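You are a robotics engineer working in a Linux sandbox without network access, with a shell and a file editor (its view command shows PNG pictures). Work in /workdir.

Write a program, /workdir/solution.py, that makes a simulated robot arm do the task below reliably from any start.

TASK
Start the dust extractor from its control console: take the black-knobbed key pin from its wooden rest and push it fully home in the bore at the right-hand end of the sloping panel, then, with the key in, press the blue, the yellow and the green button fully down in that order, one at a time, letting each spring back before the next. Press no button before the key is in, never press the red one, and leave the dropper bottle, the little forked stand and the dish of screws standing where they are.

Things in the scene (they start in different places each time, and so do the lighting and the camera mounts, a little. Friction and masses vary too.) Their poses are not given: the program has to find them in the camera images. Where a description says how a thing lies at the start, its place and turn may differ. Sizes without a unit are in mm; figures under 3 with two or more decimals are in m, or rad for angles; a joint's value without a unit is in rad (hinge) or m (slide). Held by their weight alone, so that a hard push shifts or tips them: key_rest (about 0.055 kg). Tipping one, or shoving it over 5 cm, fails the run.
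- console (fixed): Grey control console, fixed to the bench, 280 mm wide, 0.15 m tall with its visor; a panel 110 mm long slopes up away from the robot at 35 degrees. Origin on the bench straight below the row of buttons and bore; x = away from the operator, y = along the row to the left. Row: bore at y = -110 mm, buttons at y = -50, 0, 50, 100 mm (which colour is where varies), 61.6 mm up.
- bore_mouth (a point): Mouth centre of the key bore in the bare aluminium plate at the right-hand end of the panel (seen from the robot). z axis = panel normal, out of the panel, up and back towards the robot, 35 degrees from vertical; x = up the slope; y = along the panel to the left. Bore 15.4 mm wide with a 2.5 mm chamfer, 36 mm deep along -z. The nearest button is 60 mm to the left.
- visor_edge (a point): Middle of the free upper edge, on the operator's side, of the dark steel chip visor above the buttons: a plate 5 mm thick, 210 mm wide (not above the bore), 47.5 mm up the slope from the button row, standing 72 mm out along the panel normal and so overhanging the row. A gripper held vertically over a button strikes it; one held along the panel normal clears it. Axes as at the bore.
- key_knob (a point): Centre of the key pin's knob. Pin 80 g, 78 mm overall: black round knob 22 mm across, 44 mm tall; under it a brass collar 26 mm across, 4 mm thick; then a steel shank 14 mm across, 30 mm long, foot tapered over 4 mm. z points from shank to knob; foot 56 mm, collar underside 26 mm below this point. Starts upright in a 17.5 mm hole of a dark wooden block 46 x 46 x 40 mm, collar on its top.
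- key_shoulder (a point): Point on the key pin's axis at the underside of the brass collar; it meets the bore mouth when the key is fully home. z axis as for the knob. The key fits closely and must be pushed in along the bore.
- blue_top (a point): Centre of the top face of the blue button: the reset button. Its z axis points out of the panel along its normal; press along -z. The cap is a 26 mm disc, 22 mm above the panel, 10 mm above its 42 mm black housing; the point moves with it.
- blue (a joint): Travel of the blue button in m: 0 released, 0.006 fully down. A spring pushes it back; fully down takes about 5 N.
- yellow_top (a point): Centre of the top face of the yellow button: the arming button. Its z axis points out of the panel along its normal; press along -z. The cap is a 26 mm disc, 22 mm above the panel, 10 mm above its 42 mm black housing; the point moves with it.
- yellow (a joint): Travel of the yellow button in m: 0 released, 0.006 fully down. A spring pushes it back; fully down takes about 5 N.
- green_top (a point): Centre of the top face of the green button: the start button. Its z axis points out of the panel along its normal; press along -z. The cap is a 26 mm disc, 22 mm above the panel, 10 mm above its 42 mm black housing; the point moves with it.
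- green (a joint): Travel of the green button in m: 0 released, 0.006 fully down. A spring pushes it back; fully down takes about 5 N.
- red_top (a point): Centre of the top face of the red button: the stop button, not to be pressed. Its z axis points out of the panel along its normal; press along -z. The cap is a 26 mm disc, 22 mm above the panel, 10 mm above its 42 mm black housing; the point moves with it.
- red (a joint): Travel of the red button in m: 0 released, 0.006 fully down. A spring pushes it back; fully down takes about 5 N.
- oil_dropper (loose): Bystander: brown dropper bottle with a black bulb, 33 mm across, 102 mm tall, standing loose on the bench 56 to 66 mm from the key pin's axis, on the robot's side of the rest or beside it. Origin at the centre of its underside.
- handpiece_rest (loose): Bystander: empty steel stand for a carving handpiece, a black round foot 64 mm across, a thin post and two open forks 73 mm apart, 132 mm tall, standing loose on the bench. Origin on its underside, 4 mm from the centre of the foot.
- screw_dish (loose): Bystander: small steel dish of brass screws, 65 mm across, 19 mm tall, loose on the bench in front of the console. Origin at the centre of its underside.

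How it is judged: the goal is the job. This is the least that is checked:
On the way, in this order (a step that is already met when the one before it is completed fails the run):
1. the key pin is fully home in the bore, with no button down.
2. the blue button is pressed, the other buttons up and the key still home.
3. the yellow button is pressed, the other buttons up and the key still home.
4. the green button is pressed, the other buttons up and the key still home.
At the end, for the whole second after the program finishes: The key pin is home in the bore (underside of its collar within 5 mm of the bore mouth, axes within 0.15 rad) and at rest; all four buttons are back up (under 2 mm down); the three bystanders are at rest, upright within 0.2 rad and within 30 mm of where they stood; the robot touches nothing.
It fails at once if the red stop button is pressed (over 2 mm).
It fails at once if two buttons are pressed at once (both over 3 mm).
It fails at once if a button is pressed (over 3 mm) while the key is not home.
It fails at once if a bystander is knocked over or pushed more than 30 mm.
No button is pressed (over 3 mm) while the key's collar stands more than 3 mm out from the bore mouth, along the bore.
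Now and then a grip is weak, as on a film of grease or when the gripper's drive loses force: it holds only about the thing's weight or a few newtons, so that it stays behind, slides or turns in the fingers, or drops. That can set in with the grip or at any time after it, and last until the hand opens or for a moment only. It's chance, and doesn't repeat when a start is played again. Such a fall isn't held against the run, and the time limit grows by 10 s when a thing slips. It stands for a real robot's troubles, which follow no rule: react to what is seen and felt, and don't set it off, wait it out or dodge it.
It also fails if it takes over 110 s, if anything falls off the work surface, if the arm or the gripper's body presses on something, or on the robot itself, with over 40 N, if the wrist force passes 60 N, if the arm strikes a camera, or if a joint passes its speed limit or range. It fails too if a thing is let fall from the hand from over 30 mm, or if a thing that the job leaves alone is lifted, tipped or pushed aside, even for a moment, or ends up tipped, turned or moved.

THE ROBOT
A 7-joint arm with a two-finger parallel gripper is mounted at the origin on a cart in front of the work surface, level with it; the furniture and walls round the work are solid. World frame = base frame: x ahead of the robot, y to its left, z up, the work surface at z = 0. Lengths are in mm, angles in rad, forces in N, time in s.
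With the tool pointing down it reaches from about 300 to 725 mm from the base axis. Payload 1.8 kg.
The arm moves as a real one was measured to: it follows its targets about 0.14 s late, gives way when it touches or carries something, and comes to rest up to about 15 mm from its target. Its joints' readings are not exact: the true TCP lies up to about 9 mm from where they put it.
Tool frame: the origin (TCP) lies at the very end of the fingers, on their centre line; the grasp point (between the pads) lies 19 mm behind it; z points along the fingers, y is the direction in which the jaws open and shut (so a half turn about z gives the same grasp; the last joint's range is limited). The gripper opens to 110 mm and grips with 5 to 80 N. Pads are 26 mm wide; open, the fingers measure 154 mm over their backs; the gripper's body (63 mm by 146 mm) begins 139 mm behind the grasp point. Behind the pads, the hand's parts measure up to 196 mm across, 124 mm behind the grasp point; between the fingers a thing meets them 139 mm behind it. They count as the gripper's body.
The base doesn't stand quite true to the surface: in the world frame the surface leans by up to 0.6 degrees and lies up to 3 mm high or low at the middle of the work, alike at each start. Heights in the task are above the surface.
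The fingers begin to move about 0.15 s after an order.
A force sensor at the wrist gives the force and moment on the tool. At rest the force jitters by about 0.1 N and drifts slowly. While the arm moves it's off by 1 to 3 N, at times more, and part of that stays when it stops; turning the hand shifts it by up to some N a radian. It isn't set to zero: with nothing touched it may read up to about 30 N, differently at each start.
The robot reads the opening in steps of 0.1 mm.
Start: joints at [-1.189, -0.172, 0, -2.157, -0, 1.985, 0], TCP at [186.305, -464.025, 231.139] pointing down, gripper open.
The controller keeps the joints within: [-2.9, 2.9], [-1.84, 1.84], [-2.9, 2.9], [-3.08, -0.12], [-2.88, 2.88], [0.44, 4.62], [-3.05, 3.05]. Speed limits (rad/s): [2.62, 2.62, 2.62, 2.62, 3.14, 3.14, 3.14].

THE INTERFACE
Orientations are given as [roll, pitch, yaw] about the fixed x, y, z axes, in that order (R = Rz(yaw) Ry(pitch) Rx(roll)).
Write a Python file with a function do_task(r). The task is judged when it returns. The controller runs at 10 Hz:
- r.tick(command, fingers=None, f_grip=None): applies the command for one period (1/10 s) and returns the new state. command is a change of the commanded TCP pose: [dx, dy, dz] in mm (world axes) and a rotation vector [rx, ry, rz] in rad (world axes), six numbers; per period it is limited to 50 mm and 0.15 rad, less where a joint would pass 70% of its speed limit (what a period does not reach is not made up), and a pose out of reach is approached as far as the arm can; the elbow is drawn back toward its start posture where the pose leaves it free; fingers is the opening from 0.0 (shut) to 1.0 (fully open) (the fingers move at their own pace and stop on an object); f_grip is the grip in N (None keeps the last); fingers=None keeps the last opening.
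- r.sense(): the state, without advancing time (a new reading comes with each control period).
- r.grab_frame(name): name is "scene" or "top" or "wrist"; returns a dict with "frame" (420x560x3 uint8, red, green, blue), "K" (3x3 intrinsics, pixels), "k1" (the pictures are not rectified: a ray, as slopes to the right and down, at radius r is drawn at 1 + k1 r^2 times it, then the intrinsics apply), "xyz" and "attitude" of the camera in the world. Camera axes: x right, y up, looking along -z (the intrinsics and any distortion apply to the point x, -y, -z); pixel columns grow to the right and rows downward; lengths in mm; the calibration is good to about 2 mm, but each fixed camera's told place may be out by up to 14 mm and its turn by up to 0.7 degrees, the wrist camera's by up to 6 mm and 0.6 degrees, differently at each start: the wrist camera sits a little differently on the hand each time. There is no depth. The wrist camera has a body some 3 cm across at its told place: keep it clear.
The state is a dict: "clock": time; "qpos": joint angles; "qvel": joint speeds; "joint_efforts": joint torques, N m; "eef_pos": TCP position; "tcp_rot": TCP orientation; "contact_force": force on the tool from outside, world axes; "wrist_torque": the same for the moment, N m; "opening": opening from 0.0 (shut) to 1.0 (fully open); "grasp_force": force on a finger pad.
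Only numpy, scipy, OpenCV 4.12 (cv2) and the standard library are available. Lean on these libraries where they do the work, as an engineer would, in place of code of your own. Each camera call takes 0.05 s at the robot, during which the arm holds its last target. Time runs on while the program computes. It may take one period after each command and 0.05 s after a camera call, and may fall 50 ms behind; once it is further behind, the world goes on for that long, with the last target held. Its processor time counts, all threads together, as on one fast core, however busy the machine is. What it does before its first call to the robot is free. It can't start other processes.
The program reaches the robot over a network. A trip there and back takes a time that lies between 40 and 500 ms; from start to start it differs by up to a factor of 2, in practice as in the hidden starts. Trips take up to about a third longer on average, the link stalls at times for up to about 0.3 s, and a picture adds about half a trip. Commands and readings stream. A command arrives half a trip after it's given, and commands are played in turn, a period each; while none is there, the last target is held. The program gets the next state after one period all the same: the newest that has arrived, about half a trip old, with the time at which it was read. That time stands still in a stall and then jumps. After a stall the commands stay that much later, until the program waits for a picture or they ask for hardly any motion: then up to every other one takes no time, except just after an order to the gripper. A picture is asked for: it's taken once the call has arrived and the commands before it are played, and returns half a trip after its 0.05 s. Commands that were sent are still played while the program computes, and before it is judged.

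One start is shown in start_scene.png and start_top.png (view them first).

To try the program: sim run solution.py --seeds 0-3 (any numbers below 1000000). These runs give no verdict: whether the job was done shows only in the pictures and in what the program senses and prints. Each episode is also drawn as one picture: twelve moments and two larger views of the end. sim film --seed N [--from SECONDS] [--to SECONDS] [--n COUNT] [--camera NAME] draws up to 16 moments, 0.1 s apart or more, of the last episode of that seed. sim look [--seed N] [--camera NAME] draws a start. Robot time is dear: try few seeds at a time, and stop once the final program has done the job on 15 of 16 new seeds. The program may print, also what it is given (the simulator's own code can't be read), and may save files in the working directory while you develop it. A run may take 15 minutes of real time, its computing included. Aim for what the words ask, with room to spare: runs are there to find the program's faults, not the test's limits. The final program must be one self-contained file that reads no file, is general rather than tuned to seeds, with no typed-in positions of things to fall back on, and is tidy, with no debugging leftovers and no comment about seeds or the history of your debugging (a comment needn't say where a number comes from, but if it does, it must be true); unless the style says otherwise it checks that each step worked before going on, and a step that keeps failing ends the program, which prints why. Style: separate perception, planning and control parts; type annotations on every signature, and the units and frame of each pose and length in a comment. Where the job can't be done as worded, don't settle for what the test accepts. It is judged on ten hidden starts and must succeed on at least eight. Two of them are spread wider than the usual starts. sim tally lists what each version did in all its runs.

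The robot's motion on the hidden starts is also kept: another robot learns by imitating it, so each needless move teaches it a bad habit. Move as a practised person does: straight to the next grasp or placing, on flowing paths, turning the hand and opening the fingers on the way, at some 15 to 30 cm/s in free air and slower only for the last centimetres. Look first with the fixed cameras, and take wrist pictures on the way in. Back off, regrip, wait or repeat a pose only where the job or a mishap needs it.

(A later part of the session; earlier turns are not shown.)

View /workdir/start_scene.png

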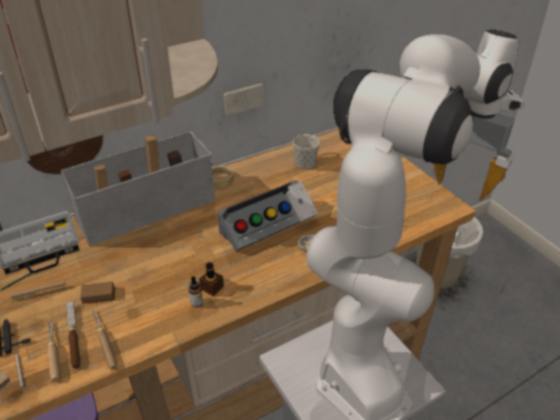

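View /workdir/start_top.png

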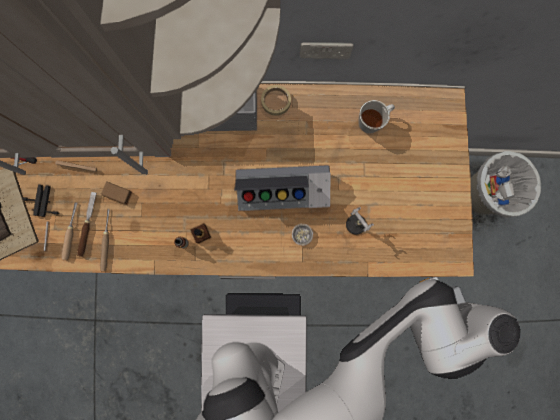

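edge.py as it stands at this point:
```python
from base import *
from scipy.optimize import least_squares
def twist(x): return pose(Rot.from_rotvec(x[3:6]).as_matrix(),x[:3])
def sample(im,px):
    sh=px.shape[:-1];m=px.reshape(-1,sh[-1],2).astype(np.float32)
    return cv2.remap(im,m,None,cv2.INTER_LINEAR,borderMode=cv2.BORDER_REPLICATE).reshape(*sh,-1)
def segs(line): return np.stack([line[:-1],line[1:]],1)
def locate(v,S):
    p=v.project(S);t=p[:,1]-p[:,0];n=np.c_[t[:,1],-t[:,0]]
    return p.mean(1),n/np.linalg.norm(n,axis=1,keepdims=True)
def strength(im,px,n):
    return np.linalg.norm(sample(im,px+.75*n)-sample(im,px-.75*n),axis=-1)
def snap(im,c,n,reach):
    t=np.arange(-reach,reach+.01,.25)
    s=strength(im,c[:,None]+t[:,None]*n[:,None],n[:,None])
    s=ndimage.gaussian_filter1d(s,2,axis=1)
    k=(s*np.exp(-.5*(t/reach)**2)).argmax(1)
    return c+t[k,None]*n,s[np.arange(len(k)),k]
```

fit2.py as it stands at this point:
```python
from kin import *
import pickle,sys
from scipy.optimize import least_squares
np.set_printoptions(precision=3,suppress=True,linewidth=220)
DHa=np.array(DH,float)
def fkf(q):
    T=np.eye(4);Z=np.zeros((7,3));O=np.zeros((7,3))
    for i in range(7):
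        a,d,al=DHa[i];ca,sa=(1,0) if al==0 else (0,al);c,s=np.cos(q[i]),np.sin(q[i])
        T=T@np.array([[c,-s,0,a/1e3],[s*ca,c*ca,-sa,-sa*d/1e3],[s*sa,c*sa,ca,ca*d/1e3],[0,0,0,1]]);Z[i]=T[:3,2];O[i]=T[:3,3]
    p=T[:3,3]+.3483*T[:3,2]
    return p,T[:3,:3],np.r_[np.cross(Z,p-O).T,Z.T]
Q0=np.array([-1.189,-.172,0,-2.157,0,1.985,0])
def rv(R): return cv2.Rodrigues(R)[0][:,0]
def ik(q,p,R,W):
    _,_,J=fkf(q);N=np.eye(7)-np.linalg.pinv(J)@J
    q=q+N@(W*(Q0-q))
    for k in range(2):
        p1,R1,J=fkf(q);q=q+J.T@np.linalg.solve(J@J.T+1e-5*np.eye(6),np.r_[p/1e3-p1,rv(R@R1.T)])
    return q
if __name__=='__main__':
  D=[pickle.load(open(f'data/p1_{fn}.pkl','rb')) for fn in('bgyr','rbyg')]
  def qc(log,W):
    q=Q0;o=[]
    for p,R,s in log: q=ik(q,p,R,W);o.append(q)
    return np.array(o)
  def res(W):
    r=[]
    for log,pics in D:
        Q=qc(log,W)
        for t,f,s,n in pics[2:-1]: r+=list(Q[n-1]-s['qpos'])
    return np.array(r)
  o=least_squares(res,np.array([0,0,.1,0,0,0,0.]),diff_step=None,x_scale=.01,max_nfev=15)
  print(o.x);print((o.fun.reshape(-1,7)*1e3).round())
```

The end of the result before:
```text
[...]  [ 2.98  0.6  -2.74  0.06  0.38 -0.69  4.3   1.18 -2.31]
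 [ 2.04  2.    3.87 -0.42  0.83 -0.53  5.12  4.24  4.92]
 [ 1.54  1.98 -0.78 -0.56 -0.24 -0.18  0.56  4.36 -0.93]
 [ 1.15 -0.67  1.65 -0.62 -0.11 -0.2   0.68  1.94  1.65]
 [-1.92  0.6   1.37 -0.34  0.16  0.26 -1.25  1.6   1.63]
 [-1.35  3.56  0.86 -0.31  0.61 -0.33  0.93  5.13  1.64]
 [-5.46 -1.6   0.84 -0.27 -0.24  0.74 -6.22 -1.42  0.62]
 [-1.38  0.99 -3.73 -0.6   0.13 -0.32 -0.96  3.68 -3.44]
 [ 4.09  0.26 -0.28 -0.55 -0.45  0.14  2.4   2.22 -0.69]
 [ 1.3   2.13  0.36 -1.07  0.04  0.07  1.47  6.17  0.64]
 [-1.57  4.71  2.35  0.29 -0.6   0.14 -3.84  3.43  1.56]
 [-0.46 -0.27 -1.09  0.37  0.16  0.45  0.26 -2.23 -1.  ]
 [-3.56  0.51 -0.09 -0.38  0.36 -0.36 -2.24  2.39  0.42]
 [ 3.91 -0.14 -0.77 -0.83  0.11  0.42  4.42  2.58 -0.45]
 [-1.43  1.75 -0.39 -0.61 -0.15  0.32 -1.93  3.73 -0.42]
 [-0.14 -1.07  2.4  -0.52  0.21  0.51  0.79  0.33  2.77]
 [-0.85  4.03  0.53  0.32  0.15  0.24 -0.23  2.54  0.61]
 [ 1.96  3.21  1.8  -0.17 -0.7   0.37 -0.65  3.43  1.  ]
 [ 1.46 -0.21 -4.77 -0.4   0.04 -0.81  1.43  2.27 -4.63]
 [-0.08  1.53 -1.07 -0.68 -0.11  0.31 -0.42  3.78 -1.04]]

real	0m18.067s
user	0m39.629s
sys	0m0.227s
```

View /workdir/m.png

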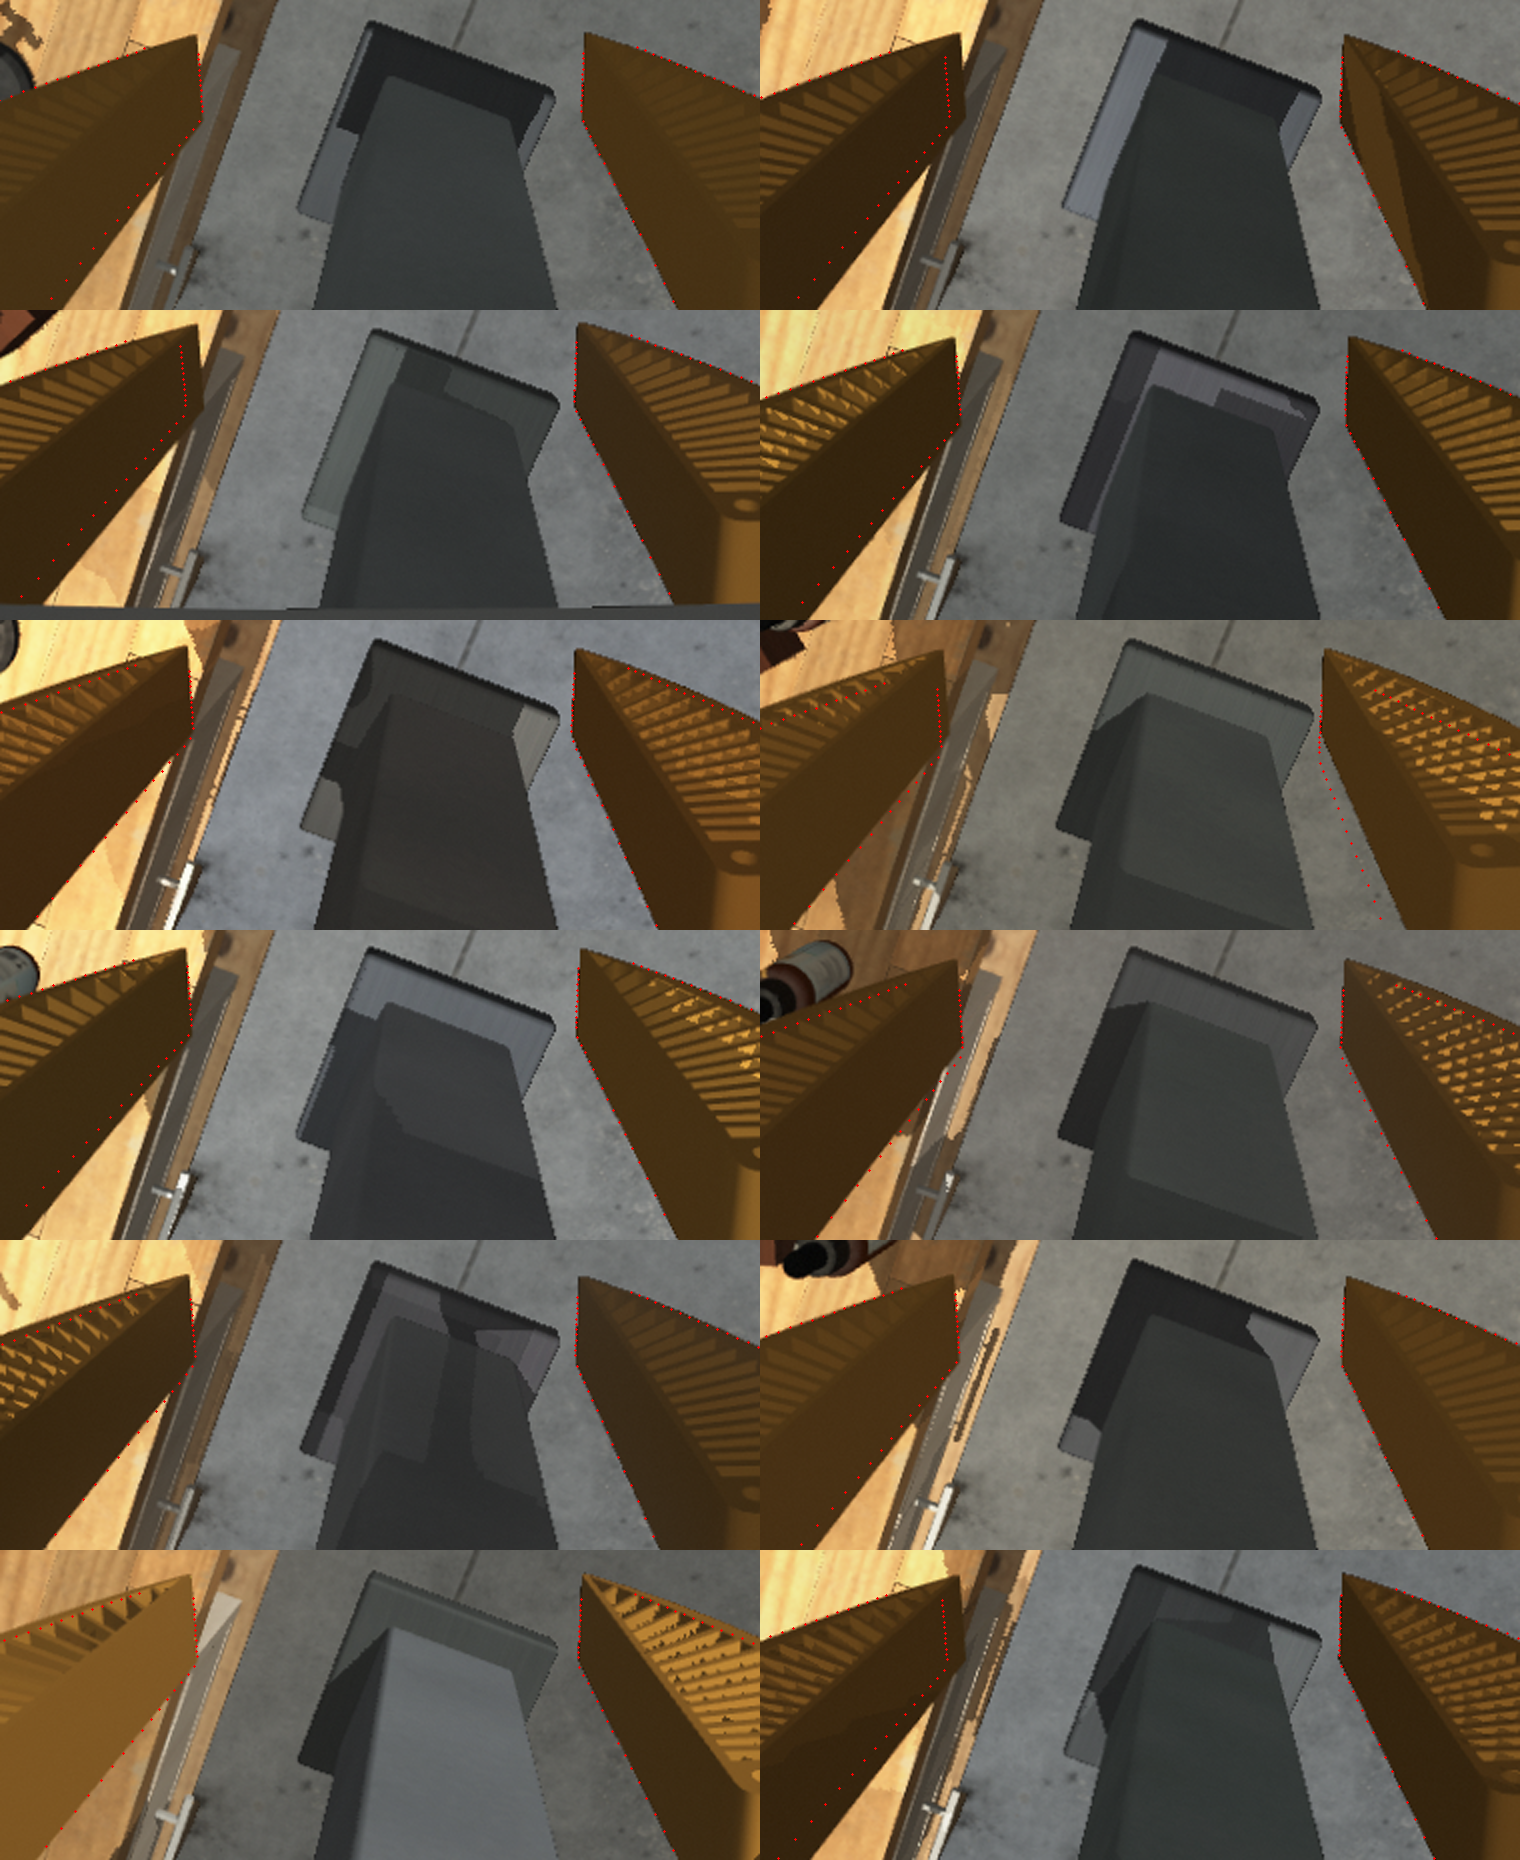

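```bash
cd /workdir; cat > t_f2.py <<'E'
import edge
from edge import *
import pickle,copy
np.set_printoptions(precision=2,suppress=True,linewidth=200)
def strength(im,px,n): return (sample(im,px-.75*n)-sample(im,px+.75*n))[...,0]
edge.strength=strength
d=pickle.load(open('data/p0_0.pkl','rb'));v=View(d['wrist']);s=d['s']
v.T=np.linalg.inv(pose(rpy(s['tcp_rot']),s['eef_pos']))@v.T
def fingers(sh,op=110):
    y0,z0,w0,w1,x0,t0,t1=sh;S=[]
    for sg in(1,-1):
        y=sg*(op/2+y0)
        for a,b,n in(([x0+w0-1,y,z0],[x0-w0+1,y,z0],12),([x0-w0,y,z0],[x0-w1,y,z0-80],16),([x0+(w0+w1)/2,y+sg*t1,z0-40],[x0+w0,y+sg*t0,z0],16)):
            S.append(segs(np.linspace(a,b,n+1)[::-sg]))
    return np.concatenate(S)
raw=[cv2.imread(f'wr0/{i}.png')[...,::-1].astype(np.float32) for i in range(24)]
ims=[(i[...,0]-i[...,2])/(i[...,0]+i[...,2]+10) for i in raw]
sh0=np.array([.4,-4,11,12,-1.5,1.5,17.]);sh=sh0.copy();ss=np.array([.05,3,2,2,2,1,4])
X=np.zeros((24,6));sig=np.array([3,3,3,.005,.005,.005])
def mv(x,S): return apply(twist(x),S-v.T[:3,3])+v.T[:3,3]
for rep in range(2):
  for i,im in enumerate(ims):
    g=np.stack(np.meshgrid(*[np.arange(-7,7.1,1)]*3),-1).reshape(-1,3)
    S=fingers(sh);_,n=locate(v,S);c=v.project(S.mean(1)+g[:,None])
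    sc=np.minimum(strength(cv2.GaussianBlur(im,(0,0),1.5),c,n),.08).mean(1)
    X[i]=np.r_[g[sc.argmax()],0,0,0]
  for reach in(4,3,2,1.5):
    obs=[]
    for im,x in zip(ims,X):
        c,n=locate(v,mv(x,fingers(sh)));obs.append((snap(im,c,n,reach)[0],n))
    def res(p):
        S=fingers(p[:7]);r=[(p[:7]-sh0)/ss*3]
        for x,(e,n) in zip(p[7:].reshape(-1,6),obs):
            q=((locate(v,mv(x,S))[0]-e)*n).sum(1)/.6
            r+=[np.sign(q)*np.sqrt(np.log1p(q*q)),x/sig]
        return np.concatenate(r)
    o=least_squares(res,np.r_[sh,X.ravel()],x_scale=np.r_[np.ones(7),np.tile(sig,24)],max_nfev=12);sh=o.x[:7];X=o.x[7:].reshape(-1,6)
    print(sh,o.cost)
A=np.c_[X[:,:3],np.degrees(X[:,3:]),[mv(x,np.zeros(3)) for x in X]];print(A,A.mean(0),A.std(0),sep='\n')
out=[]
for im,x in list(zip(raw,X))[:24:2]:
    im=cv2.resize(im[215:370,60:440,::-1].astype(np.uint8),None,fx=2,fy=2,interpolation=cv2.INTER_CUBIC)
    for p in locate(v,mv(x,fingers(sh)))[0]: cv2.circle(im,tuple(np.round((p+.5-[60,215])*2-.5).astype(int)),1,(0,0,255),-1)
    out.append(im)
cv2.imwrite('m.png',np.vstack([np.hstack(out[i*2:i*2+2]) for i in range(6)]))
E
time python3 t_f2.py
```

View /workdir/m.png

```text
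[ 0.4  -1.53 12.51 12.01 -1.76  1.66 23.07] 822.9457171956905
[ 0.4  -1.47 13.07 12.92 -1.8   1.1  21.85] 233.35635748762982
[ 0.4  -1.48 13.1  13.04 -1.81  1.07 21.84] 184.80571461475162
[ 0.4  -1.47 13.1  13.05 -1.81  1.08 21.84] 159.03057704706274
[ 0.4  -1.47 13.09 13.08 -1.82  1.09 21.87] 301.5775280931085
[ 0.4  -1.47 13.1  13.07 -1.81  1.07 21.83] 234.67448253803775
[ 0.4  -1.47 13.1  13.07 -1.8   1.06 21.83] 183.59872602576954
[ 0.4  -1.47 13.1  13.07 -1.81  1.08 21.83] 157.99480128322685
[[-2.62  2.78  0.51  0.44 -0.05 -0.19 -2.85  1.32  0.34]
 [-1.62 -3.48  1.29  0.2  -0.09 -0.12 -2.   -4.12  1.13]
 [-3.86  0.95  3.19 -0.19  0.04  0.3  -3.62  1.31  3.28]
 [ 0.91  0.86 -0.32  0.25 -0.07 -0.02  0.61 -0.09 -0.47]
 [ 2.26  0.41  6.79  0.15 -0.13 -0.22  1.7   0.1   6.6 ]
 [ 5.17  1.99  4.38 -0.01 -0.06  0.32  5.01  1.65  4.31]
 [ 0.54  2.27 -2.21  0.19 -0.16 -0.15 -0.14  1.71 -2.45]
 [ 1.   -1.78  0.89 -0.04 -0.31 -0.25 -0.25 -1.33  0.54]
 [-0.78 -1.85  1.29 -0.17 -0.09  0.35 -1.03 -1.59  1.23]
 [-0.05  2.65  0.36 -0.06  0.28  0.1   1.06  2.78  0.71]
 [-2.73 -3.08  5.1   0.32  0.02 -0.16 -2.68 -4.11  5.04]
 [-3.92  0.96  4.65 -0.42 -0.05  0.09 -4.11  2.48  4.68]
 [ 2.44  0.54 -1.8   0.27 -0.06  0.18  2.27 -0.73 -1.94]
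 [-0.24  2.67 -0.73 -0.26  0.27  0.11  0.85  3.56 -0.34]
 [-1.99  2.21  1.14  0.24  0.05  0.08 -1.78  1.21  1.13]
 [ 1.64 -4.48 -1.44  0.27 -0.28  0.11  0.6  -5.64 -1.84]
 [-2.77 -0.83 -0.73 -0.09 -0.04  0.16 -2.89 -0.67 -0.76]
 [ 3.72 -0.38 -1.83 -0.1   0.04  0.46  4.   -0.54 -1.75]
 [-3.1   1.32 -1.87  0.01  0.02  0.29 -2.95  0.95 -1.84]
 [-1.16 -1.98  2.25  0.15  0.21  0.47 -0.23 -3.09  2.46]
 [ 0.81  0.6  -0.17  0.17 -0.12 -0.12  0.31  0.09 -0.36]
 [ 2.34 -0.12  0.52 -0.24  0.05  0.    2.54  0.81  0.65]
 [-1.46  0.59  4.02 -0.05  0.1  -0.23 -1.12  1.07  4.15]
 [-0.84  0.48 -2.53 -0.2  -0.15  0.23 -1.37  0.97 -2.66]]
[-0.26  0.14  0.95  0.03 -0.02  0.07 -0.34 -0.08  0.91]
[2.36 1.98 2.53 0.22 0.14 0.22 2.32 2.25 2.56]

real	0m19.296s
user	0m40.845s
sys	0m0.193s
```

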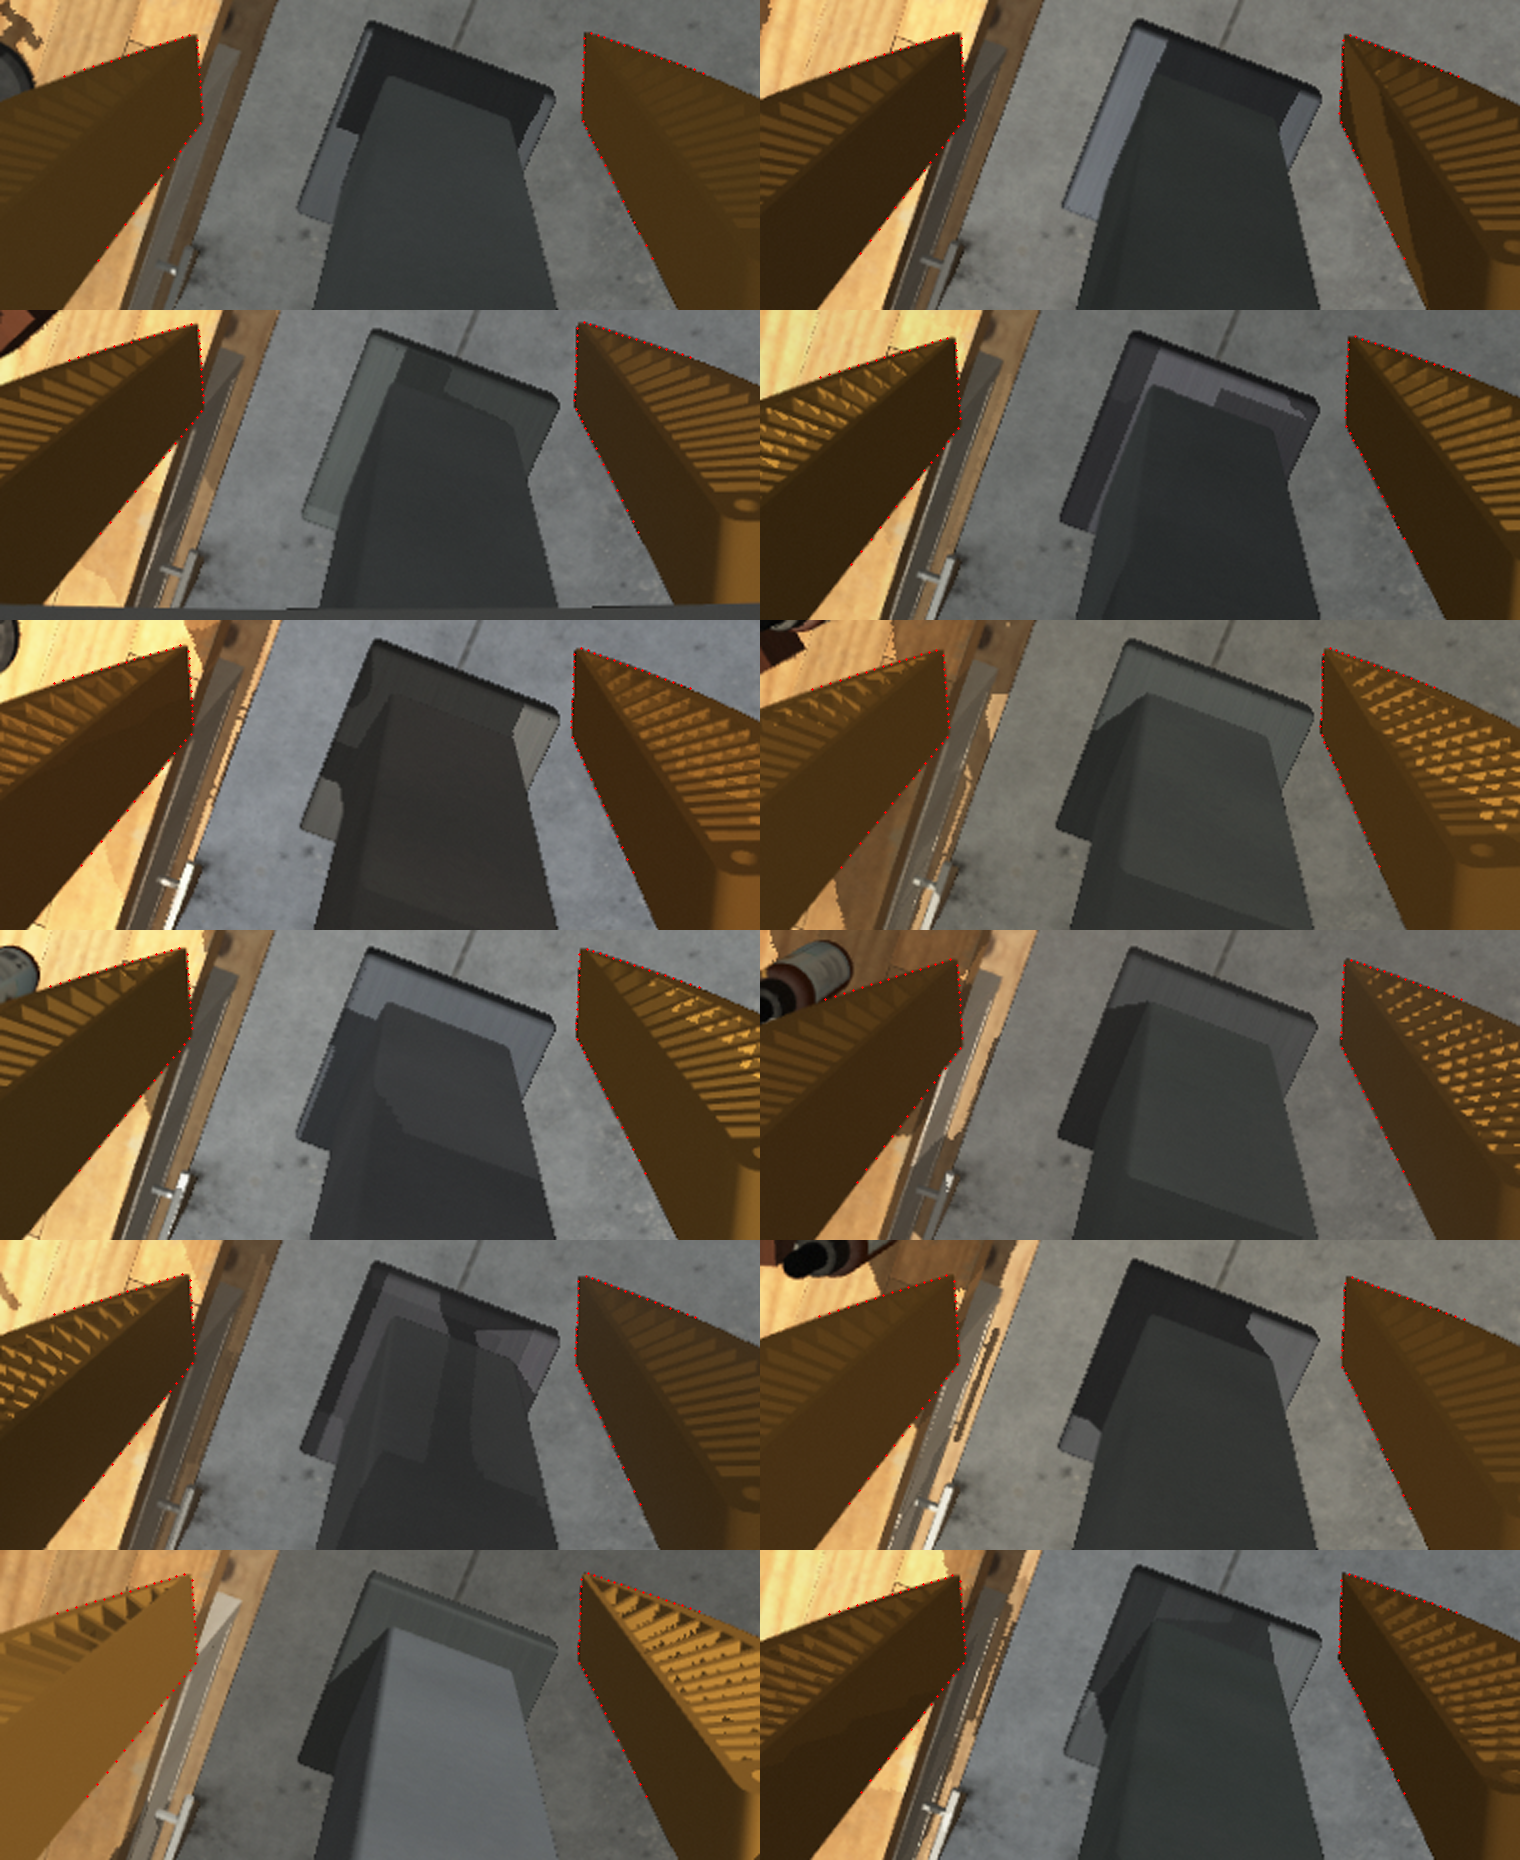

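```bash
cd /workdir; cat > s_head.py <<'E'
"""Start the dust extractor: key pin into its bore, then the blue, yellow and green button.

Lengths are in mm, angles in rad, forces in N. A pose is a 4x4 matrix, in the world
frame unless its comment says otherwise. Frames:
  tool   origin at the fingertips, z along the fingers, y across the jaws, camera at +x
  panel  origin on the panel in the button row, x up the slope, y to the left, z outwards
  key    origin on the key's axis under its collar, z towards the knob
"""
from __future__ import annotations

import itertools
from collections import deque
from dataclasses import dataclass, replace
from typing import Any, Callable, Iterable, Sequence

import cv2
import numpy as np
from scipy import ndimage
from scipy.optimize import least_squares
from scipy.spatial.transform import Rotation

Array = np.ndarray
Vector = Sequence[float] | Array

cv2.setNumThreads(1)

# The console (mm, panel frame).
SLOPE = np.radians(35.0)
ROW_HEIGHT = 61.6  # of the panel frame above the bench
BORE = np.array([0.0, -110.0, 0.0])
SLOTS = np.array([-50.0, 0.0, 50.0, 100.0])  # y of the buttons
CAP_RADIUS, CAP_TOP, CAP_BASE, CAP_TRAVEL = 13.0, 22.0, 12.0, 6.0
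COLOURS = ("red", "green", "blue", "yellow")
SEQUENCE = ("blue", "yellow", "green")

# The key (mm, key frame) and its rest (mm).
KNOB_RADIUS, KNOB_TOP = 11.0, 48.0
RING_LOW, RING_HIGH = 36.0, 38.0  # brass line round the knob
COLLAR_RADIUS, COLLAR_TOP = 13.0, 4.0
SHANK_RADIUS, SHANK_LENGTH = 7.0, 30.0
REST_HEIGHT, REST_WIDTH = 40.0, 46.0

# The hand (mm, tool frame).
MAX_OPENING = 110.0
PAD_HALF_WIDTH = 13.0
GRASP_POINT = np.array([0.0, 0.0, -19.0])

# The part of the bench that is searched: least and greatest (x, y) in mm, world frame.
WORK_AREA = np.array([[240.0, -500.0], [780.0, 400.0]])


class StepFailed(Exception):
    """A step of the job could not be done; the message says why."""


# ---------------------------------------------------------------------------- geometry

def pose(xyz: Vector = (0.0, 0.0, 0.0), rpy: Vector = (0.0, 0.0, 0.0)) -> Array:
    """Pose from a position (mm) and roll, pitch, yaw (rad) about fixed axes."""
    result = np.eye(4)
    result[:3, :3] = Rotation.from_euler("xyz", rpy).as_matrix()
    result[:3, 3] = xyz
    return result


def transform(frame: Array, points: Vector) -> Array:
    """Points (..., 3) given in `frame`, expressed in its parent frame (mm)."""
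    return np.asarray(points) @ frame[:3, :3].T + frame[:3, 3]


def displaced(start: Array, change: Vector) -> Array:
    """`start` after a shift (mm) and a turn (rotation vector, rad) along its parent's axes."""
    result = start.copy()
    result[:3, 3] += change[:3]
    if len(change) == 6:
        result[:3, :3] = Rotation.from_rotvec(change[3:]).as_matrix() @ start[:3, :3]
    return result


def difference(end: Array, start: Array) -> Array:
    """The shift (mm) and turn (rad) that `displaced` needs to get from `start` to `end`."""
    turn = Rotation.from_matrix(end[:3, :3] @ start[:3, :3].T).as_rotvec()
    return np.r_[end[:3, 3] - start[:3, 3], turn]


def lattice(*axes: Vector) -> Array:
    """Every combination of the given coordinates, shape (len(axes[0]), ..., len(axes))."""
    return np.stack(np.meshgrid(*axes, indexing="ij"), axis=-1).astype(float)


def span(reach: float, step: float) -> Array:
    """Values from -reach to reach, `step` apart."""
    return np.arange(-reach, reach + step / 2, step)


E
cat > s_perc.py <<'E'
# -------------------------------------------------------------------------- perception

@dataclass(frozen=True)
class View:
    """A picture and the camera that took it."""

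    image: Array  # RGB, float32
    intrinsics: Array  # pixels
    k1: float
    camera: Array  # pose: x right, y down, z ahead
    tool: Array | None = None  # pose of the hand, for wrist pictures

    @staticmethod
    def of(shot: dict[str, Any]) -> View:
        """View of a frame as the robot delivers it."""
        camera = pose(shot["xyz"], shot["attitude"]) @ pose(rpy=(np.pi, 0.0, 0.0))
        return View(shot["frame"].astype(np.float32), np.asarray(shot["K"]), shot["k1"], camera)

    def project(self, points: Array) -> Array:
        """Pixels (..., 2) of world points (..., 3) in mm."""
        local = (points - self.camera[:3, 3]) @ self.camera[:3, :3]
        slope = local[..., :2] / np.maximum(local[..., 2:], 1.0)
        radius2 = np.minimum(np.sum(slope**2, axis=-1, keepdims=True), 1.5)
        return slope * (1 + self.k1 * radius2) * np.diag(self.intrinsics)[:2] + self.intrinsics[:2, 2]

    def shows(self, points: Array, margin: float = 4.0) -> Array:
        """Which world points (mm) lie inside the picture by `margin` pixels."""
        pixels = self.project(points)
        return np.all((pixels > margin) & (pixels < np.array(self.image.shape[1::-1]) - margin), axis=-1)

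    def plan(self, area: Array, height: float, step: float) -> tuple[Array, Array]:
        """The picture redrawn on the level plane z = `height`, and its world points (mm)."""
        points = lattice(*(np.arange(low, high, step) for low, high in area.T), [height])[:, :, 0]
        return sample(self.image, self.project(points)), points


@dataclass(frozen=True)
class Console:
    """Where the console stands and how its buttons are arranged."""

    panel: Array  # pose of the panel frame
    colours: tuple[str, ...]  # of the buttons, in the order of SLOTS

    @property
    def bore(self) -> Array:
        """Pose of the key frame when the key is home."""
        return self.panel @ pose(BORE)

    def cap(self, colour: str) -> Array:
        """Pose of the top face of a released button, axes as the panel's."""
        return self.panel @ pose((0.0, SLOTS[self.colours.index(colour)], CAP_TOP))


@dataclass(frozen=True)
class Fit:
    """A model's pose as fitted to a picture."""

    pose: Array
    support: float  # share of the model's outline that lies on an edge in the picture


def sample(image: Array, pixels: Array) -> Array:
    """Interpolated image values at a (rows, columns, 2) array of pixels."""
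    return cv2.remap(image, pixels.astype(np.float32), None, cv2.INTER_LINEAR, borderMode=cv2.BORDER_REPLICATE)


def peaks(score: Array, count: int, spacing: int) -> list[tuple[int, int]]:
    """Indices of the highest local maxima of a map, best first."""
    found = np.argwhere(score == ndimage.maximum_filter(score, spacing))
    return [tuple(index) for index in found[np.argsort(-score[tuple(found.T)])[:count]]]


def correlate(image: Array, template: Array) -> Array:
    """Normalised correlation of a map with a template centred on each of its cells."""
    padded = np.pad(image, template.shape[0] // 2, mode="edge")
    return cv2.matchTemplate(padded, cv2.GaussianBlur(template.astype(np.float32), (0, 0), 1.0), cv2.TM_CCOEFF_NORMED)


def colour_strength(image: Array, colour: str) -> Array:
    """How strongly each pixel shows a button's colour."""
    red, green, blue = np.moveaxis(image, -1, 0)
    if colour == "yellow":
        return green - blue - np.abs(red - green)
    own = COLOURS.index(colour)
    return image[..., own] - np.delete(image, own, axis=-1).max(axis=-1)


def find_console(view: View) -> Console:
    """The console in an overhead picture: four coloured discs in an evenly spaced row."""
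    step = 2.0
    image, points = view.plan(WORK_AREA, ROW_HEIGHT + CAP_TOP * np.cos(SLOPE), step)
    radius = np.linalg.norm(lattice(span(22, step), span(22, step)), axis=-1)
    disc, ring = radius < 10, (radius > 16) & (radius < 21)
    kernel = disc / disc.sum() - ring / ring.sum()
    logs = np.log(image + 10)
    scores = [cv2.filter2D(colour_strength(logs, colour), -1, kernel) for colour in COLOURS]
    rows = []
    for caps in map(np.array, itertools.product(*([points[i] for i in peaks(s, 3, 15)] for s in scores))):
        order = np.argsort(caps[:, 1])
        left = (SLOTS - SLOTS.mean()) @ caps[order]
        left /= np.linalg.norm(left) + 1e-9
        origin = caps.mean(axis=0) - SLOTS.mean() * left
        rows.append((np.abs(origin + np.outer(SLOTS, left) - caps[order]).max(), origin, left, order))
    misfit, origin, left, order = min(rows, key=lambda row: row[0])
    if misfit > 8.0:
        raise StepFailed("no row of four buttons in the overhead picture")
    panel = pose(origin, (0.0, -SLOPE, np.arctan2(-left[0], left[1]))) @ pose((0.0, 0.0, -CAP_TOP))
    return Console(panel, tuple(COLOURS[i] for i in order))


def find_rest(view: View, area: Array) -> tuple[Array, Array]:
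    """Centre of the rest's top face and the dropper's axis at that height (mm, world).

    Both are darker and redder than the bench; the measure of redness ignores shadows.
    """
    step = 2.0
    image, points = view.plan(area, REST_HEIGHT, step)
    red, green, blue = np.moveaxis(np.log(image + 4), -1, 0)
    redness, darkness = red - green - 0.65 * (green - blue), -(red + green)
    cells = lattice(span(34, step), span(34, step), [0.0])[:, :, 0]
    radius = np.linalg.norm(cells, axis=-1)
    squares = [np.abs(transform(pose(rpy=(0.0, 0.0, yaw)), cells)).max(axis=-1) < REST_WIDTH / 2
               for yaw in np.radians(np.arange(0, 90, 15))]
    rest = np.max([correlate(redness, square & (radius > COLLAR_RADIUS)) + correlate(darkness, square)
                   for square in squares], axis=0)
    inner = radius[5:-5, 5:-5]
    dropper = correlate(redness, (inner > 9) & (inner < 17)) + correlate(darkness, inner < 17)
    pairs = []
    for index in peaks(rest, 5, 21):
        beside = np.where(np.abs(np.linalg.norm(points - points[index], axis=-1) - 62) < 12, dropper, -1.0)
        pairs.append((rest[index] + 0.5 * beside.max(), points[index], points.reshape(-1, 3)[beside.argmax()]))
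    score, rest_at, dropper_at = max(pairs, key=lambda pair: pair[0])
    if score < 1.3:
        raise StepFailed("the key's rest is not to be seen")
    return rest_at, dropper_at


# An outline is an array (count, 2, 3) of short segments, in mm in the model's own frame.
# Followed in the picture, each has the higher values of its signal on its right.

def segments(line: Array) -> Array:
    """Outline along a polyline."""
    return np.stack([line[:-1], line[1:]], axis=1)


def arc(centre: Vector, radius: float, middle: float, reach: float, count: int) -> Array:
    """Outline on a circle about the z axis, `reach` (rad) to either side of the angle `middle`.

    Seen from +z it has the high signal inside, or outside if `reach` is negative.
    """
    angles = middle + np.linspace(reach, -reach, count + 1)
    return segments(centre + radius * np.c_[np.cos(angles), np.sin(angles), np.zeros(count + 1)])


def edge_sites(view: View, outline: Array) -> tuple[Array, Array]:
    """Pixels of the middles of a world-frame outline, and unit normals towards its low side."""
    ends = view.project(outline)
    along = ends[:, 1] - ends[:, 0]
    return ends.mean(axis=1), along[:, ::-1] * [1, -1] / np.linalg.norm(along, axis=1, keepdims=True)


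def contrast(signal: Array, pixels: Array, normals: Array) -> Array:
    """Drop of the signal across each site, in units of a clear edge."""
    return sample(signal, pixels - 0.75 * normals) - sample(signal, pixels + 0.75 * normals)


def search(view: View, signal: Array, outline: Array, guess: Array, shifts: Array) -> tuple[float, Array]:
    """Best score and pose of an outline among shifts (mm, model frame) of the guess."""
    shifts = shifts.reshape(-1, 3)
    _, normals = edge_sites(view, transform(guess, outline))
    pixels = view.project(transform(guess, outline.mean(axis=1) + shifts[:, None]))
    scores = np.clip(contrast(cv2.GaussianBlur(signal, (0, 0), 1.2), pixels, normals), -1, 1).mean(axis=1)
    return scores.max(), guess @ pose(shifts[scores.argmax()])


def fit_outline(view: View, signal: Array, outline: Array, start: Array, prior: Array, spread: Vector) -> Fit:
    """Pull an outline from the pose `start` onto the nearby edges of the signal.

    `spread` says how far the pose may lie from `prior`: mm and rad along the model's axes.
    """
    def placed(change: Array) -> Array:
        return prior @ displaced(np.eye(4), change * spread)

    def offsets(change: Array) -> Array:
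        return np.sum((view.project(transform(placed(change), outline.mean(axis=1))) - edges) * normals, axis=1)

    def residuals(change: Array) -> Array:
        misses = offsets(change)[clear] / 0.6
        return np.r_[np.sign(misses) * np.sqrt(np.log1p(misses**2)), change]

    change = difference(np.linalg.inv(prior) @ start, np.eye(4)) / spread
    for reach in (4.0, 2.5, 1.5):  # pixels
        pixels, normals = edge_sites(view, transform(placed(change), outline))
        steps = span(reach, 0.125)
        profiles = contrast(signal, pixels[:, None] + steps[:, None] * normals[:, None], normals[:, None])
        profiles = ndimage.gaussian_filter1d(profiles, 3.0, axis=1, mode="nearest")
        edges = pixels + steps[np.argmax(profiles * np.exp(-0.5 * (steps / (2 * reach))**2), axis=1), None] * normals
        clear = profiles.max(axis=1) > 0.5
        change = least_squares(residuals, change, max_nfev=8).x
    return Fit(placed(change), float(np.mean(clear & (np.abs(offsets(change)) < 1.0))))


def calibrate_mount(view: View, opening: float) -> Array:
    """True pose of the wrist camera in the tool frame, from the outline of the fingers."""
    lines = []
    for side in (1, -1):
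        inner, width = side * (opening / 2 + 0.4), PAD_HALF_WIDTH
        corners = [(width, inner + side * 21.4, -40), (width, inner + side * 0.7, 0), (width, inner, 0),
                   (-width, inner, 0), (-width, inner, -80)]
        lines += [segments(np.linspace(corners[i], corners[i + 1], 15)[::-side]) for i in (0, 2, 3)]
    told = np.linalg.inv(view.tool) @ view.camera
    outline = transform(np.linalg.inv(told), np.concatenate(lines))
    red, _, blue = np.moveaxis(view.image, -1, 0)
    signal = (red - blue) / (red + blue + 10) / 0.08
    _, start = search(view, signal, outline, view.camera, lattice(span(9, 1), span(9, 1), span(8, 2)))
    fit = fit_outline(view, signal, outline, start, view.camera, [3, 3, 3, 0.006, 0.006, 0.006])
    if fit.support < 0.5:
        raise StepFailed("the fingers are not to be seen in the wrist picture")
    return told @ np.linalg.inv(fit.pose) @ view.camera


def refine_console(view: View, console: Console) -> Console:
    """The console's pose from the outlines of its caps in a wrist picture."""
    eye = transform(np.linalg.inv(console.panel), view.camera[:3, 3])
    caps = []
    for y in SLOTS:
        near = np.arctan2(eye[1] - y, eye[0])
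        caps.append(np.concatenate([arc((0, y, CAP_TOP), CAP_RADIUS, near + np.pi, 1.5, 14),
                                    arc((0, y, CAP_BASE), CAP_RADIUS, near, 1.5, 14)]))
    shifts = lattice(span(36, 2), span(36, 2), [0.0])
    blurred = [search_map(view, colour_strength(view.image, colour), console.cap(colour), shifts)
               for colour in console.colours]
    guess = console.panel @ pose(shifts.reshape(-1, 3)[np.sum(blurred, axis=0).argmax()])
    outline = np.concatenate(caps)
    outline = outline[view.shows(transform(guess, outline.mean(axis=1)))]
    signal = np.ptp(view.image, axis=-1) / 10
    _, start = search(view, signal, outline, guess, lattice(span(8, 1), span(8, 1), span(15, 3)))
    fit = fit_outline(view, signal, outline, start, console.panel, [20, 20, 20, 0.01, 0.01, 0.04])
    if fit.support * len(outline) < 40:
        raise StepFailed("the buttons are not to be seen in the wrist picture")
    return replace(console, panel=fit.pose)


def search_map(view: View, strength: Array, centre: Array, shifts: Array) -> Array:
    """How well a cap-sized patch shows a colour at each shift (mm) from the pose `centre`."""
    patches = cv2.blur(np.clip(strength, 0, 25), (25, 25))
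    points = transform(centre, shifts.reshape(1, -1, 3))
    return (sample(patches, view.project(points)) * view.shows(points))[0]


def key_outline(view: View, key: Array, held: bool) -> Array:
    """Edges of the black knob and the brass parts that show with the key at this pose."""
    eye = transform(np.linalg.inv(key), view.camera[:3, 3])
    near = np.arctan2(eye[1], eye[0])
    parts = [arc((0, 0, KNOB_TOP), KNOB_RADIUS, near + np.pi, -1.5, 20),
             arc((0, 0, RING_HIGH), KNOB_RADIUS, near, -1.0, 10),
             arc((0, 0, RING_LOW), KNOB_RADIUS, near, 1.0, 10),
             arc((0, 0, COLLAR_TOP), KNOB_RADIUS, near, -1.2, 16),
             arc((0, 0, 0), COLLAR_RADIUS, near, 1.2, 12)]
    for side in (1, -1):
        across = KNOB_RADIUS * np.array([-np.sin(near), np.cos(near), 0]) * side
        parts.append(segments(np.linspace(across + [0, 0, 20], across + [0, 0, KNOB_TOP], 7)[::-side]))
    outline = np.concatenate(parts)
    if held:
        outline = outline[np.abs(transform(np.linalg.inv(view.tool) @ key, outline.mean(axis=1))[:, 1]) < 8.0]
    return outline


def key_signal(view: View) -> Array:
    """Low on the black knob; high on brass, wood, the fingers and bare metal."""
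    return np.sqrt(np.maximum(view.image[..., 0] - 0.6 * view.image[..., 2], 0) + 4) / 0.7


def locate_key(view: View, guess: Array, shifts: Array, spread: Vector, held: bool = False) -> Fit:
    """Pose of the key near a guess, trying the shifts (mm, key frame) first."""
    signal = key_signal(view)
    _, start = search(view, signal, key_outline(view, guess, held), guess, shifts)
    return fit_outline(view, signal, key_outline(view, start, held), start, guess, spread)


E
cat s_head.py s_perc.py > perc.py
cat > t_p.py <<'E'
from perc import *
import perc,pickle,time
np.set_printoptions(precision=2,suppress=True,linewidth=200)
def draw(v,outl,c,half=60,z=4):
    c=v.project(c).astype(int);x0,y0=np.clip(c-half,0,[560-2*half,420-2*half])
    im=cv2.resize(((v.image[y0:y0+2*half,x0:x0+2*half,::-1]/255)**.6*255).astype(np.uint8),None,fx=z,fy=z,interpolation=cv2.INTER_CUBIC)
    for o in outl:
        for p in edge_sites(v,o)[0]: cv2.circle(im,tuple(np.round((p+.5-[x0,y0])*z-.5).astype(int)),1,(255,0,255),-1)
    return im
if __name__=='__main__':
  out=[]
  for fn in('bgyr','rbyg'):
    log,pics=pickle.load(open(f'data/p1_{fn}.pkl','rb'));P={p[0]:p for p in pics}
    top=View.of(P['top'][1]);con=find_console(top);rest,dr=find_rest(top,WORK_AREA);print(con.colours,con.panel[:3,3],rest)
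    s=P['start'][2];v=replace(View.of(P['start'][1]),tool=pose(s['eef_pos'],s['tcp_rot']));told=np.linalg.inv(v.tool)@v.camera
    t=time.time();M=calibrate_mount(v,110);print(difference(M,told),time.time()-t)
    def W(n):
        v=View.of(P[n][1]);T=v.camera@np.linalg.inv(told);return replace(v,tool=T,camera=T@M)
    for n in('hover','low','pre'):
        v=W(n);t=time.time();r2,_=find_rest(v,rest[:2]+[[-110],[110]])
        f=locate_key(v,pose(r2),lattice(span(8,1),span(8,1),span(6,3)),[10,10,6,.01,.01,.01]);print(n,r2,f.pose[:3,3],f.support,time.time()-t)
        if n!='low':out.append(draw(v,[transform(f.pose,key_outline(v,f.pose,0))],f.pose[:3,3]))
    G=np.linalg.inv(W('grip').tool)@f.pose;G[1,3]=0
    for n in('c1','c2'):
        v=W(n);t=time.time();c=refine_console(v,con);print(n,c.panel[:3,3],np.degrees(difference(c.panel,con.panel)[3:]),time.time()-t)
        f=locate_key(v,v.tool@G,lattice(span(4,1),span(4,1),[0]),[5,5,5,.05,.05,.01],True);print(G[:3,3],difference(np.linalg.inv(v.tool)@f.pose,G),f.support)
        out.append(draw(v,[transform(f.pose,key_outline(v,f.pose,1)),transform(c.bore,arc((0,0,0),10.2,0,3.14,20))],f.pose[:3,3]+[15,-5,10]))
  cv2.imwrite('m.png',np.vstack([np.hstack(out[:4]),np.hstack(out[4:])]))
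E
python3 t_p.py
```

View /workdir/m.png

```text
('blue', 'green', 'yellow', 'red') [575.8  -25.62  61.6 ] [408. 138.  40.]
[ 3.65  3.61  0.05 -0.   -0.    0.  ] 0.05969548225402832
hover [426. 124.  40.] [423.26 126.56  34.81] 0.7 0.036904096603393555
low [426. 124.  40.] [422.15 127.22  31.37] 0.7375 0.03252077102661133
pre [428. 126.  40.] [421.48 127.45  31.19] 0.775 0.03934478759765625
c1 [591.9  -41.53  57.47] [1.62 0.45 1.41] 0.1063845157623291
[-3.64  0.   22.23] [-0.81 -1.04  2.24 -0.    0.01  0.  ] 0.7659574468085106
c2 [591.31 -41.42  57.1 ] [1.67 0.48 1.18] 0.11339855194091797
[-3.64  0.   22.23] [-0.77 -1.18  2.18 -0.    0.01  0.  ] 0.7659574468085106
('red', 'blue', 'yellow', 'green') [ 564.39 -105.01   61.6 ] [ 484. -296.   40.]
[ 6.   -1.01 -1.83  0.   -0.   -0.01] 0.04256010055541992
hover [ 482. -302.   40.] [ 478.   -302.81   32.47] 0.725 0.03753662109375
low [ 482. -302.   40.] [ 477.53 -302.05   32.38] 0.7375 0.03435945510864258
pre [ 484. -302.   40.] [ 477.06 -301.68   33.27] 0.7625 0.03298830986022949
c1 [ 558.57 -105.78   58.02] [ 1.78 -0.38  0.96] 0.09638381004333496
[-3.81  0.   20.44] [-0.5  -0.84  1.53  0.01  0.01 -0.  ] 0.8260869565217391
c2 [ 558.28 -105.64   57.67] [ 1.86 -0.38  0.85] 0.10155177116394043
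[-3.81  0.   20.44] [-0.51 -0.82  1.48  0.01  0.01 -0.  ] 0.8260869565217391
```

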